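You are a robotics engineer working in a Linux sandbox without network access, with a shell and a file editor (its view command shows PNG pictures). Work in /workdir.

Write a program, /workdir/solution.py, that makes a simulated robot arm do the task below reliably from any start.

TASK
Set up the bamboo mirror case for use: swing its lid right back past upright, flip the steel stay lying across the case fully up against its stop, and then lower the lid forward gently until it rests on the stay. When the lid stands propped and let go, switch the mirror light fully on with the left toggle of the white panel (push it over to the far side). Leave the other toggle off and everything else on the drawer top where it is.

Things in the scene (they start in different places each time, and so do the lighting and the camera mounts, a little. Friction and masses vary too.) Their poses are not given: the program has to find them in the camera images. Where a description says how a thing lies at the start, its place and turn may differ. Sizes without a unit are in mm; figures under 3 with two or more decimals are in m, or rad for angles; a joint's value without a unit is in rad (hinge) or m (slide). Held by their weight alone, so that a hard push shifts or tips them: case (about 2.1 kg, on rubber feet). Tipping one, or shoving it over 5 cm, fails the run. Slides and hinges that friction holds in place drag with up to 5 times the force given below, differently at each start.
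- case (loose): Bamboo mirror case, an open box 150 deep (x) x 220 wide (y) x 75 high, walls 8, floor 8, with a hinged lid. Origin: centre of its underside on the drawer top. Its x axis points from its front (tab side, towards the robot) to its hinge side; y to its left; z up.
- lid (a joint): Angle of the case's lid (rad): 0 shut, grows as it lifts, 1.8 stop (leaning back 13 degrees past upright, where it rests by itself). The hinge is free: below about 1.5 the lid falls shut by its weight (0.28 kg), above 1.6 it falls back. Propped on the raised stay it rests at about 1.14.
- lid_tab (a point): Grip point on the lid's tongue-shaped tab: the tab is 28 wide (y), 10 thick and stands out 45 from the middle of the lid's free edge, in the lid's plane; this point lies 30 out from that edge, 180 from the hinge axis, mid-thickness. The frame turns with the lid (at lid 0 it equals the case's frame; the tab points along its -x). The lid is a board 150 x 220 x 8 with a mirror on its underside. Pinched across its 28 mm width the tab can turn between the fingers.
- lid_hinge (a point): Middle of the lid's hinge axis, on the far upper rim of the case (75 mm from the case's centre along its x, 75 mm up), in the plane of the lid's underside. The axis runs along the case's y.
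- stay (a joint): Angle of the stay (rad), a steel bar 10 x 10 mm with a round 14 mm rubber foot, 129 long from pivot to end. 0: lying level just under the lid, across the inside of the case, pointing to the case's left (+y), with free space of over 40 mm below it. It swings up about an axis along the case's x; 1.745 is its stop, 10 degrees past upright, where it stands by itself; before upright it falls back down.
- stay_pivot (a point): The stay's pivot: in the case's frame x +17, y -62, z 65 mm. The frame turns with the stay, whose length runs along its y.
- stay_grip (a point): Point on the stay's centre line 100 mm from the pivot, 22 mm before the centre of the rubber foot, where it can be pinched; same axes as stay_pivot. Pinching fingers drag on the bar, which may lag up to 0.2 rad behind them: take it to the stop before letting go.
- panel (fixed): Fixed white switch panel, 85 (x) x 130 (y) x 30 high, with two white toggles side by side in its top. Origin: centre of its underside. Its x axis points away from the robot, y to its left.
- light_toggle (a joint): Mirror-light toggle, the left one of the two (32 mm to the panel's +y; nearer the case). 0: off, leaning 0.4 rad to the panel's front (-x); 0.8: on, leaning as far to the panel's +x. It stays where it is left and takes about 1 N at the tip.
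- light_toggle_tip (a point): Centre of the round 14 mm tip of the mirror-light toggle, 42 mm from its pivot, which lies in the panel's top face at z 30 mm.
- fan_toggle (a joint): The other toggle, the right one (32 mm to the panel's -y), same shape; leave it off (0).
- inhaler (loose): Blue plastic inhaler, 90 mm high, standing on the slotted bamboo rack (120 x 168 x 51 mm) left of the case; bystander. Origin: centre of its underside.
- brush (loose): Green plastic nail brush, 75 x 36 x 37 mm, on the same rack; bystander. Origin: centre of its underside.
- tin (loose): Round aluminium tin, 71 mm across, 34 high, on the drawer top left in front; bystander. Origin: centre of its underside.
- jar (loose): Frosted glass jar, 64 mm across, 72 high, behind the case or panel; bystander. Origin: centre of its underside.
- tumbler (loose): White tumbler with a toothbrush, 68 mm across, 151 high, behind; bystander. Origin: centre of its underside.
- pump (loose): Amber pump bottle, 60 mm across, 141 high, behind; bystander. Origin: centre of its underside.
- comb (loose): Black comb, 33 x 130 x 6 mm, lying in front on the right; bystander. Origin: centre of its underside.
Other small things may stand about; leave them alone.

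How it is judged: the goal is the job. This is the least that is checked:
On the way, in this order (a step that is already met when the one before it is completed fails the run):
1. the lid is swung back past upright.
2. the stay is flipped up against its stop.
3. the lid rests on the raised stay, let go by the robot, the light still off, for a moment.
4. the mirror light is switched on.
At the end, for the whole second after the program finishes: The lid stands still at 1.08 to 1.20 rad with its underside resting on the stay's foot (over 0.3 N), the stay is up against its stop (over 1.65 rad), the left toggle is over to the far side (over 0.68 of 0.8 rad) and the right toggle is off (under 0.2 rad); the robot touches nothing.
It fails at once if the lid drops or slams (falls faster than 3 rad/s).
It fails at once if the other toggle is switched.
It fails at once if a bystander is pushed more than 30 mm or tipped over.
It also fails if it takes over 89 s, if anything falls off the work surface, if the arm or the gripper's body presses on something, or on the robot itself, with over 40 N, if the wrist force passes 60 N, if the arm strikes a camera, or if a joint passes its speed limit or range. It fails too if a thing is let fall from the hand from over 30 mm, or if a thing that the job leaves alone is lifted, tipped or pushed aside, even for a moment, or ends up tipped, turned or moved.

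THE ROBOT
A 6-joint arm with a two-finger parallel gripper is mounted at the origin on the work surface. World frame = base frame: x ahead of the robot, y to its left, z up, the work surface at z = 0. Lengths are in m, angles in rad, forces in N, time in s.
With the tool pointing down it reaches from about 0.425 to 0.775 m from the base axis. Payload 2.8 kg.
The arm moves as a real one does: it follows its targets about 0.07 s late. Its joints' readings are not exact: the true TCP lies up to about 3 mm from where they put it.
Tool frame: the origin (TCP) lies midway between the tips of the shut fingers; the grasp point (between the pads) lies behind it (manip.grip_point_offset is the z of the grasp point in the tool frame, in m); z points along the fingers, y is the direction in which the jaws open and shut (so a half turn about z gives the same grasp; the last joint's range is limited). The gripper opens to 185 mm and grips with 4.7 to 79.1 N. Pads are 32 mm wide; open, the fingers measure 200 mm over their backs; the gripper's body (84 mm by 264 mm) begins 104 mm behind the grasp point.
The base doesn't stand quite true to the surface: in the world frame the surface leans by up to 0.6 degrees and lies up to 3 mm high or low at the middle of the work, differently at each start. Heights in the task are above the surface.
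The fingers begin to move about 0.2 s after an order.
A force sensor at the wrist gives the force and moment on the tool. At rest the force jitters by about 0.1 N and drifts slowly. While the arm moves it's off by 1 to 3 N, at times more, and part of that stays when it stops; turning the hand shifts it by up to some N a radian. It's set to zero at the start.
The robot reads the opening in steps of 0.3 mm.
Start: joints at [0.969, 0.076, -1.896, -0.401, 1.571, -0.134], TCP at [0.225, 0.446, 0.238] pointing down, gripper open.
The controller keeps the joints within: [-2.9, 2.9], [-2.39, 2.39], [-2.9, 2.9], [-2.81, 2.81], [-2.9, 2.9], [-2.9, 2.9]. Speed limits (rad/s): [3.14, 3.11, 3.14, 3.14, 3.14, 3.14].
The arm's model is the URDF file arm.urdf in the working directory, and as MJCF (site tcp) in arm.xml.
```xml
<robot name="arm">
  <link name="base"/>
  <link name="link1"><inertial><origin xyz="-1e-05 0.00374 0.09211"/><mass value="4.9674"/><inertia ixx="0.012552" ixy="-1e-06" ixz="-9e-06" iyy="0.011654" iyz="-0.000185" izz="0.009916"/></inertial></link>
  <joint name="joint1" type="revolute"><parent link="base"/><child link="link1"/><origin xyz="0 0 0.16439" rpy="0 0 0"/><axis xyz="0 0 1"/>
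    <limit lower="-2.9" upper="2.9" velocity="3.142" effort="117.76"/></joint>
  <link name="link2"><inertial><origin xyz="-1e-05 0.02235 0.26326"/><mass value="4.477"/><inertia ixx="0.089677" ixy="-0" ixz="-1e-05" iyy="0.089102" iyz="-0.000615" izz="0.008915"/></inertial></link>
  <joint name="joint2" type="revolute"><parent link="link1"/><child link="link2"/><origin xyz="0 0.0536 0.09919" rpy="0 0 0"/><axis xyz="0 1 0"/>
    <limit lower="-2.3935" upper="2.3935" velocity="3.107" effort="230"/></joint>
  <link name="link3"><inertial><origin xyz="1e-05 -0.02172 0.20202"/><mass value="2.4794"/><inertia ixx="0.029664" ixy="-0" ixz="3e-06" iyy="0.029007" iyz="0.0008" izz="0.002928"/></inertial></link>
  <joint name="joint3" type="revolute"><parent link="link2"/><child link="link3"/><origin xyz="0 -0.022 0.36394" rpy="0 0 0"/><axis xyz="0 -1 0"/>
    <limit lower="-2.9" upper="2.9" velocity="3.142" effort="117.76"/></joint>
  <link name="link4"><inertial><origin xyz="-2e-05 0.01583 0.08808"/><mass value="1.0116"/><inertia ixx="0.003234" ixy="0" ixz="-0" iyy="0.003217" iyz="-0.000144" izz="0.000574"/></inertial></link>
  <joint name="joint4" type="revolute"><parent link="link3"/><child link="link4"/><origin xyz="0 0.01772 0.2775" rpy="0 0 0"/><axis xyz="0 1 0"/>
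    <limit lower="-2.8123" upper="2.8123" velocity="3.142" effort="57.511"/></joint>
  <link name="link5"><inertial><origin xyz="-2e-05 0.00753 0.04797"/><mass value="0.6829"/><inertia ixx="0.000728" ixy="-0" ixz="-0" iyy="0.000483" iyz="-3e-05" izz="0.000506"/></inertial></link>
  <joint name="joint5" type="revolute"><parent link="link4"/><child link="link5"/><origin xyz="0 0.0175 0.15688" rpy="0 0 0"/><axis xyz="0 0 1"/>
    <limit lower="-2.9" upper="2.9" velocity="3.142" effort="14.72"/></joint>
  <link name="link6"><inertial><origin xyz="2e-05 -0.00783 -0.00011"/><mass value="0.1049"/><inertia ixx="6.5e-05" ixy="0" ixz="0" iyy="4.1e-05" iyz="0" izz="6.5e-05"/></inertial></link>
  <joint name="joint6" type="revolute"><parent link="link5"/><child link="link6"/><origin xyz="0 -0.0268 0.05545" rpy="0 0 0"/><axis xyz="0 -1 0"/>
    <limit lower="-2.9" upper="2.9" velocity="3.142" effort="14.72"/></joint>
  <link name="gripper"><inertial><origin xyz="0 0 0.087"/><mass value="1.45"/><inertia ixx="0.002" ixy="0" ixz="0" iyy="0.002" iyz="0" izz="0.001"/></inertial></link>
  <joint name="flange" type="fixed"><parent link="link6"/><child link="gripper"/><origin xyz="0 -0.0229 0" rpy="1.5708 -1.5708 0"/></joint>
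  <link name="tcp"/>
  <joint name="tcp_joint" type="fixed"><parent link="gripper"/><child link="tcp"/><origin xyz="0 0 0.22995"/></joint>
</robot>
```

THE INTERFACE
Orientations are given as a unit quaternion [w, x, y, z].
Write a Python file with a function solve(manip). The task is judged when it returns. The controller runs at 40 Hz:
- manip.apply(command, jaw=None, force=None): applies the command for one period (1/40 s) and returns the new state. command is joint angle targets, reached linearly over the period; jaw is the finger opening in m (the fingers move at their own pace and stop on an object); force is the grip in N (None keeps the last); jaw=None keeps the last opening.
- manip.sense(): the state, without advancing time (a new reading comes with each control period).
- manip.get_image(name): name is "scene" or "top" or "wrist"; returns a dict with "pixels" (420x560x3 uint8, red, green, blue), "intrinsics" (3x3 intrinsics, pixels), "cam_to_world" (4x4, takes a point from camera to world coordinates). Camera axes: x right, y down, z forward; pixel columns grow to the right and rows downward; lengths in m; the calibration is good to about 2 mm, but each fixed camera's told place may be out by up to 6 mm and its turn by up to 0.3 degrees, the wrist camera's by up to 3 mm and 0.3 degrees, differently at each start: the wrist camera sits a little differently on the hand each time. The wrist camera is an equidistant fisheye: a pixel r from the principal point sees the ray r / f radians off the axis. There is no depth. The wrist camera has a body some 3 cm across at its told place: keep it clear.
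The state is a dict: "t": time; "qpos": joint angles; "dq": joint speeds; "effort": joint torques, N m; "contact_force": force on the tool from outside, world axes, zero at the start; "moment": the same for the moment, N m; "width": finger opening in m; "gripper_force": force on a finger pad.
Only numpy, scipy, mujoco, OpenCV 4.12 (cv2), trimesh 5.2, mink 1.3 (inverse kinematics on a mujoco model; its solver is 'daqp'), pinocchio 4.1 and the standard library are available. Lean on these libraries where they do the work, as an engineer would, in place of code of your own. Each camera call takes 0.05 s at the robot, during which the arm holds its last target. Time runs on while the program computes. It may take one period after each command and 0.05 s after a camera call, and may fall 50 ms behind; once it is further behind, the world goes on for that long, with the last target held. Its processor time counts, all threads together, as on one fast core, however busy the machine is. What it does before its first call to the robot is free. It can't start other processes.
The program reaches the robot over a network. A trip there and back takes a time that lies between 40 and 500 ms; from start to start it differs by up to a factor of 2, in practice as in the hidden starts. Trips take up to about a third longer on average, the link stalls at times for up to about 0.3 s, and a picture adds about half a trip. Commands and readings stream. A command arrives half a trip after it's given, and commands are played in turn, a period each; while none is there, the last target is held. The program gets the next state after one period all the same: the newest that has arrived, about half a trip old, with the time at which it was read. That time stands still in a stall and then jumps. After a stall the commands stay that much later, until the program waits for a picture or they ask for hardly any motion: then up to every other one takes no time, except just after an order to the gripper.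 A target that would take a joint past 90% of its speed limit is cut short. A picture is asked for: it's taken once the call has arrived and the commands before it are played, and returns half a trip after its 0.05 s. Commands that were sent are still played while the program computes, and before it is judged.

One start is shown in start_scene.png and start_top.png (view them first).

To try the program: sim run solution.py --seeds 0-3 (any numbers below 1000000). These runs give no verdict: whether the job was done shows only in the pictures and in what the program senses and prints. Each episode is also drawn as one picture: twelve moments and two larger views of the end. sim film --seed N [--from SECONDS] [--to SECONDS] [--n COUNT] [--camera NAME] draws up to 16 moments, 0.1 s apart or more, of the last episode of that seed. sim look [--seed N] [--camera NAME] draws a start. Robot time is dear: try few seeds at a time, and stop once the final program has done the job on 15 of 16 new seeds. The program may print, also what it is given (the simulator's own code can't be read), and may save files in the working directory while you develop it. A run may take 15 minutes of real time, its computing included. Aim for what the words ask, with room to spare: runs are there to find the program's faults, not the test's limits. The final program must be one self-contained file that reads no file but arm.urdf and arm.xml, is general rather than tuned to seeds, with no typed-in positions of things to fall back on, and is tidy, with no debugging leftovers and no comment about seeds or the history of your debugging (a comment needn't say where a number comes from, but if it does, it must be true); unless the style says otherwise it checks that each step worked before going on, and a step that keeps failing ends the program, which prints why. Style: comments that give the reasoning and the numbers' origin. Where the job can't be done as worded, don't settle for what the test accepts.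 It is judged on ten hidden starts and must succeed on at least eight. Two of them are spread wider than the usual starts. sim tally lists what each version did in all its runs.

```bash
cd /workdir; ls -la; cat arm.xml; sim --help; nproc
```

View /workdir/start_scene.png

View /workdir/start_top.png

```text
total 624
drwxr-xr-x  3 agent agent   4096 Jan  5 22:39 .
drwxr-xr-x 23 root  root    4096 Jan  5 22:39 ..
-rw-r--r--  1 agent agent   3038 Jan  1  1970 arm.urdf
-rw-r--r--  1 agent agent   2077 Jan  1  1970 arm.xml
drwxr-xr-x  2 agent agent   4096 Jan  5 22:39 pics
-rw-r--r--  1 agent agent 310567 Jan  1  1970 start_scene.png
-rw-r--r--  1 agent agent 303862 Jan  1  1970 start_top.png
<mujoco model="arm">
  <compiler angle="radian" eulerseq="XYZ"/>
  <worldbody>
    <body name="link1" pos="0 0 0.16439" euler="0 0 0">
      <joint name="joint1" axis="0 0 1" range="-2.9 2.9" armature="2.72"/>
      <inertial pos="-1e-05 0.00374 0.09211" mass="4.9674" fullinertia="0.012552 0.011654 0.009916 -1e-06 -9e-06 -0.000185"/>
      <body name="link2" pos="0 0.0536 0.09919" euler="0 0 0">
        <joint name="joint2" axis="0 1 0" range="-2.3935 2.3935" armature="7.1"/>
        <inertial pos="-1e-05 0.02235 0.26326" mass="4.477" fullinertia="0.089677 0.089102 0.008915 -0 -1e-05 -0.000615"/>
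        <body name="link3" pos="0 -0.022 0.36394" euler="0 0 0">
          <joint name="joint3" axis="0 -1 0" range="-2.9 2.9" armature="2.46"/>
          <inertial pos="1e-05 -0.02172 0.20202" mass="2.4794" fullinertia="0.029664 0.029007 0.002928 -0 3e-06 0.0008"/>
          <body name="link4" pos="0 0.01772 0.2775" euler="0 0 0">
            <joint name="joint4" axis="0 1 0" range="-2.8123 2.8123" armature="0.282"/>
            <inertial pos="-2e-05 0.01583 0.08808" mass="1.0116" fullinertia="0.003234 0.003217 0.000574 0 -0 -0.000144"/>
            <body name="link5" pos="0 0.0175 0.15688" euler="0 0 0">
              <joint name="joint5" axis="0 0 1" range="-2.9 2.9" armature="0.105"/>
              <inertial pos="-2e-05 0.00753 0.04797" mass="0.6829" fullinertia="0.000728 0.000483 0.000506 -0 -0 -3e-05"/>
              <body name="link6" pos="0 -0.0268 0.05545" euler="0 0 0">
                <joint name="joint6" axis="0 -1 0" range="-2.9 2.9" armature="0.0966"/>
                <inertial pos="2e-05 -0.00783 -0.00011" mass="0.1049" fullinertia="6.5e-05 4.1e-05 6.5e-05 0 0 0"/>
                <body name="gripper" pos="0 -0.0229 0" euler="1.5708 -1.5708 0">
                  <inertial pos="0 0 0.087" mass="1.45" diaginertia="0.002 0.002 0.001"/>
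                  <site name="tcp" pos="0 0 0.22995"/>
                </body>
              </body>
            </body>
          </body>
        </body>
      </body>
    </body>
  </worldbody>
</mujoco>usage: sim [-h] {run,look,film,tally} ...

positional arguments:
  {run,look,film,tally}

options:
  -h, --help            show this help message and exit
4
```

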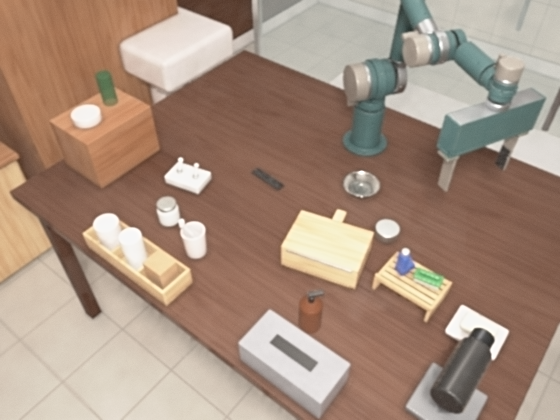

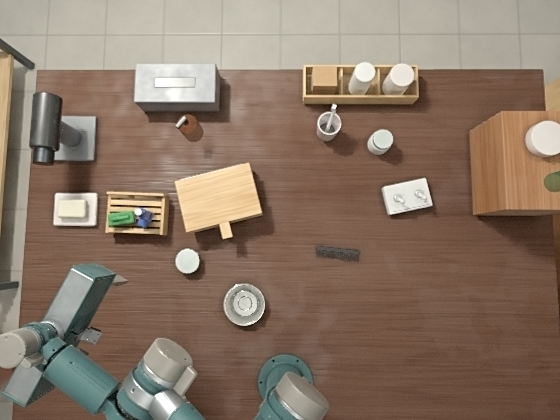

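```bash
cd /workdir; for c in run look film tally; do sim $c --help; done; for s in 1 2 3 4 5 6; do sim look --seed $s --camera top; done; sim look --seed 1 --camera wrist; ls pics; python3 -c "import matplotlib, PIL"
```

```text
usage: sim run [-h] [--seeds SEEDS] [--film] program

positional arguments:
  program

options:
  -h, --help     show this help message and exit
  --seeds SEEDS
  --film
usage: sim look [-h] [--seed SEED] [--camera CAMERA]

options:
  -h, --help       show this help message and exit
  --seed SEED
  --camera CAMERA
usage: sim film [-h] [--seed SEED] [--from START] [--to STOP] [--n N]
                [--camera CAMERA]

options:
  -h, --help       show this help message and exit
  --seed SEED
  --from START
  --to STOP
  --n N
  --camera CAMERA
usage: sim tally [-h] [program]

positional arguments:
  program

options:
  -h, --help  show this help message and exit
picture: /workdir/pics/look_1.png
picture: /workdir/pics/look_2.png
picture: /workdir/pics/look_3.png
picture: /workdir/pics/look_4.png
picture: /workdir/pics/look_5.png
picture: /workdir/pics/look_6.png
picture: /workdir/pics/look_7.png
look_1.png
look_2.png
look_3.png
look_4.png
look_5.png
look_6.png
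look_7.png
Traceback (most recent call last):
  File "<string>", line 1, in <module>
    import matplotlib, PIL
ModuleNotFoundError: No module named 'matplotlib'
```

```bash
cd /workdir; python3 -c "
import cv2,numpy as np
I=[cv2.imread(f'pics/look_{i}.png') for i in range(1,8)]
print([i.shape for i in I])
cv2.imwrite('m.png',np.vstack([np.hstack(I[:3]),np.hstack(I[3:6])]))"
```

View /workdir/m.png

View /workdir/pics/look_7.png

```text
[(420, 560, 3), (420, 560, 3), (420, 560, 3), (420, 560, 3), (420, 560, 3), (420, 560, 3), (420, 560, 3)]
```

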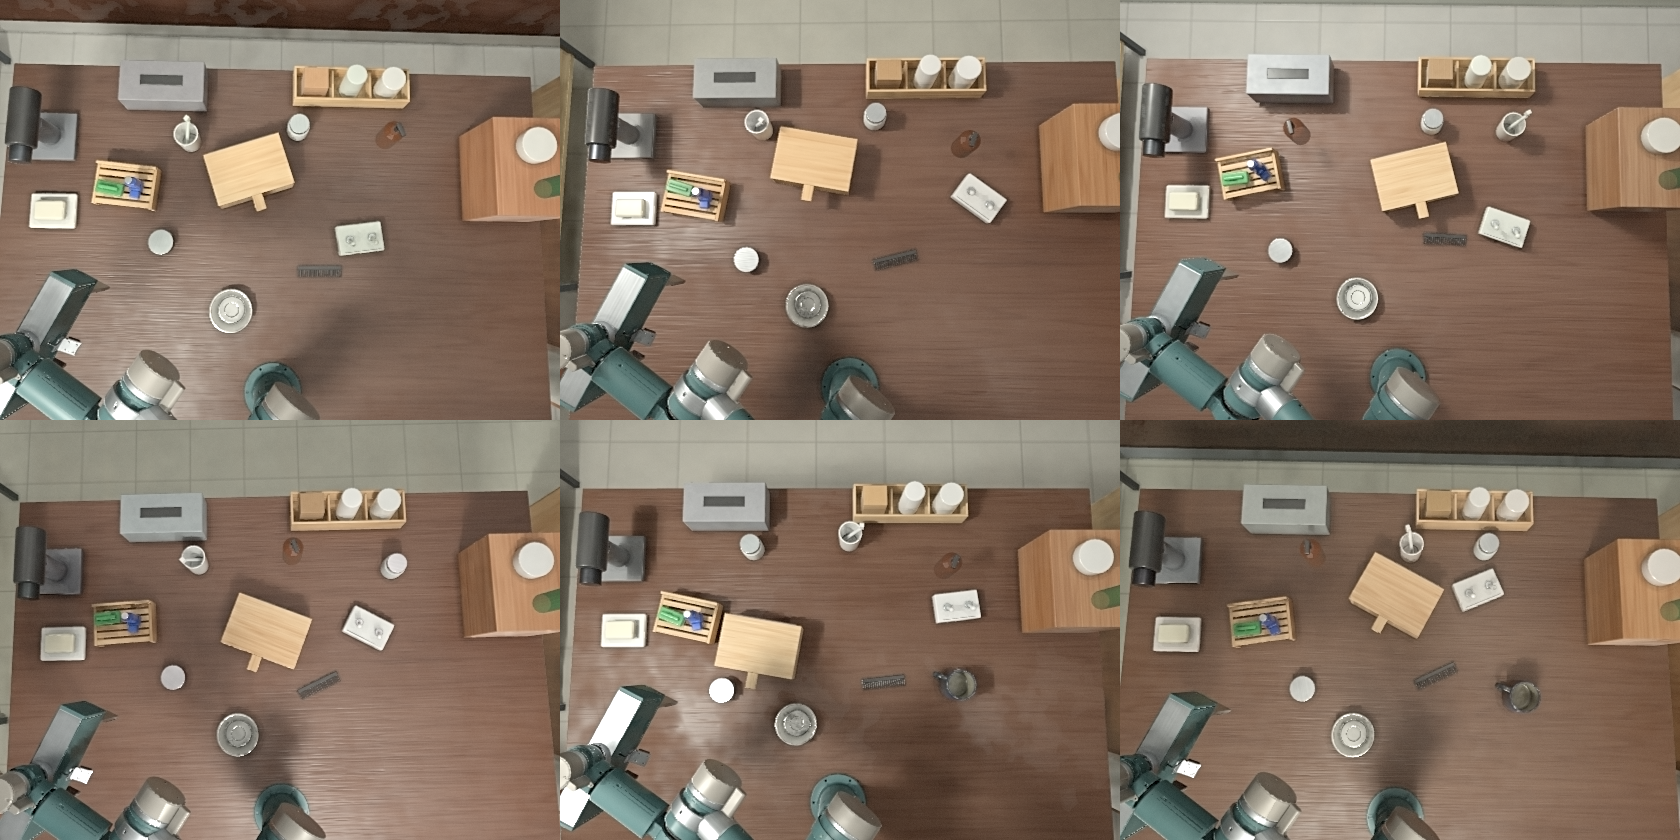

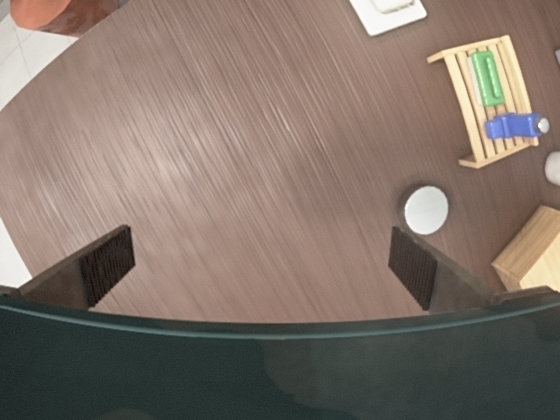

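```bash
cd /workdir; mkdir -p dev; cat > dev/probe.py <<'E'
import numpy as np, pickle, mujoco, time
def solve(manip):
    np.set_printoptions(precision=4,suppress=True)
    print([a for a in dir(manip) if not a.startswith('_')], manip.grip_point_offset)
    m=mujoco.MjModel.from_xml_path('arm.xml'); d=mujoco.MjData(m)
    s=manip.sense(); print(s)
    out={}
    for n in ('top','scene','wrist'):
        out[n]=manip.get_image(n); print(n,out[n]['intrinsics'],out[n]['cam_to_world'],manip.sense()['t'],sep='\n')
    d.qpos[:]=s['qpos']; mujoco.mj_kinematics(m,d)
    T=np.eye(4);T[:3,:3]=d.site_xmat[0].reshape(3,3);T[:3,3]=d.site_xpos[0]
    print(T, np.linalg.inv(T)@out['wrist']['cam_to_world'],sep='\n')
    q=np.array(s['qpos'])
    for w in (0.05,0.0):
        for i in range(60):
            s=manip.apply(q,jaw=w,force=5)
            if i%6==0: print(s['t'],s['width'],s['gripper_force'])
        out['w%g'%w]=manip.get_image('wrist');out['s%g'%w]=manip.get_image('scene')
    pickle.dump(out,open('/workdir/dev/probe.pkl','wb'))
E
sim run dev/probe.py --seeds 0
```

```text
seed 0: ran (5.65 s)
  peaks (forces smoothed over 0.04 s; joint_speed as a share of its limit): {'wrist_N': 0.02, 'joint_speed': 0.0}
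  printed:
    ['Unreachable', 'apply', 'get_image', 'grip_point_offset', 'sense'] -0.0115
    {'t': 0.0, 'qpos': array([ 0.969 ,  0.0768, -1.8964, -0.4005,  1.5708, -0.134 ]), 'dq': array([ 0.0012, -0.0007, -0.0022, -0.0012, -0.0023,  0.0002]), 'effort': array([ -0.0384, -20.6604,  18.0245,  -5.3998,  -0.0066,   0.0037]), 'contact_force': array([0., 0., 0.]), 'moment': array([-0.    , -0.0005,  0.0003]), 'gripper_force': 0.0, 'width': 0.184667}
    top
    [[410.3635   0.     274.2768]
     [  0.     410.3635 202.3441]
     [  0.       0.       1.    ]]
    [[ 0.0111 -0.9936  0.1125  0.391 ]
     [-0.9999 -0.0103  0.007   0.0094]
     [-0.0058 -0.1126 -0.9936  1.2266]
     [ 0.      0.      0.      1.    ]]
    0.1333
    scene
    [[509.2842   0.     276.8036]
     [  0.     509.2842 206.6227]
     [  0.       0.       1.    ]]
    [[-0.6109  0.5735 -0.5457  1.3441]
     [ 0.7916  0.4528 -0.4103  0.6416]
     [ 0.0118 -0.6827 -0.7306  1.1853]
     [ 0.      0.      0.      1.    ]]
    0.3583
    wrist
    [[325.1923   0.     276.3671]
     [  0.     325.1923 209.2486]
     [  0.       0.       1.    ]]
    [[ 0.8921 -0.4399 -0.103   0.267 ]
     [-0.4518 -0.8687 -0.2031  0.5081]
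     [-0.0001  0.2277 -0.9737  0.4488]
     [ 0.      0.      0.      1.    ]]
    0.5417
    [[ 0.4509  0.8926 -0.0011  0.2252]
     [ 0.8926 -0.4509 -0.0016  0.4459]
     [-0.0019 -0.0003 -1.      0.2377]
     [ 0.      0.      0.      1.    ]]
    [[-0.001  -0.9742 -0.2259  0.074 ]
     [ 1.     -0.001  -0.0001  0.0092]
     [-0.0001 -0.2259  0.9742 -0.2112]
     [ 0.      0.      0.      1.    ]]
    0.575 0.184667 0.0
    0.7167 0.184667 0.0
    0.875 0.181559 0.0
    1.0167 0.15799 0.0
    1.1583 0.131572 0.0
    1.325 0.100233 0.0
    1.475 0.072002 0.0
    1.625 0.051541000000000003 0.0
    1.775 0.049987000000000004 0.0
    1.925 0.049987000000000004 0.0
    2.475 0.049987000000000004 0.0
    2.6167 0.049987000000000004 0.0
    2.7667 0.047915 0.0
    2.9167 0.023569 0.0
    3.075 0.001554 0.0
    3.2167 0.000518 0.0
    3.3667 0.000518 0.0
    3.5167 0.000518 0.0
    3.6667 0.000518 0.0
    3.8167 0.000518 0.0
seed 0 drawn, picture: /workdir/pics/film_1_0.png
1 run
```

```bash
cd /workdir; python3 -c "
import cv2,numpy as np,pickle
o=pickle.load(open('dev/probe.pkl','rb'))
g=lambda k:o[k]['pixels'][...,::-1]
z=lambda k:cv2.resize(g(k)[60:200,374:560],(840,630),interpolation=cv2.INTER_CUBIC)
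w=lambda k:cv2.resize((255*(g(k)[170:350,150:390]/255)**.6).astype('uint8'),(840,630),interpolation=cv2.INTER_CUBIC)
cv2.imwrite('m.png',np.vstack([np.hstack([w('w0.05'),w('w0')]),np.hstack([z('scene'),z('s0')])]))"
```

View /workdir/m.png

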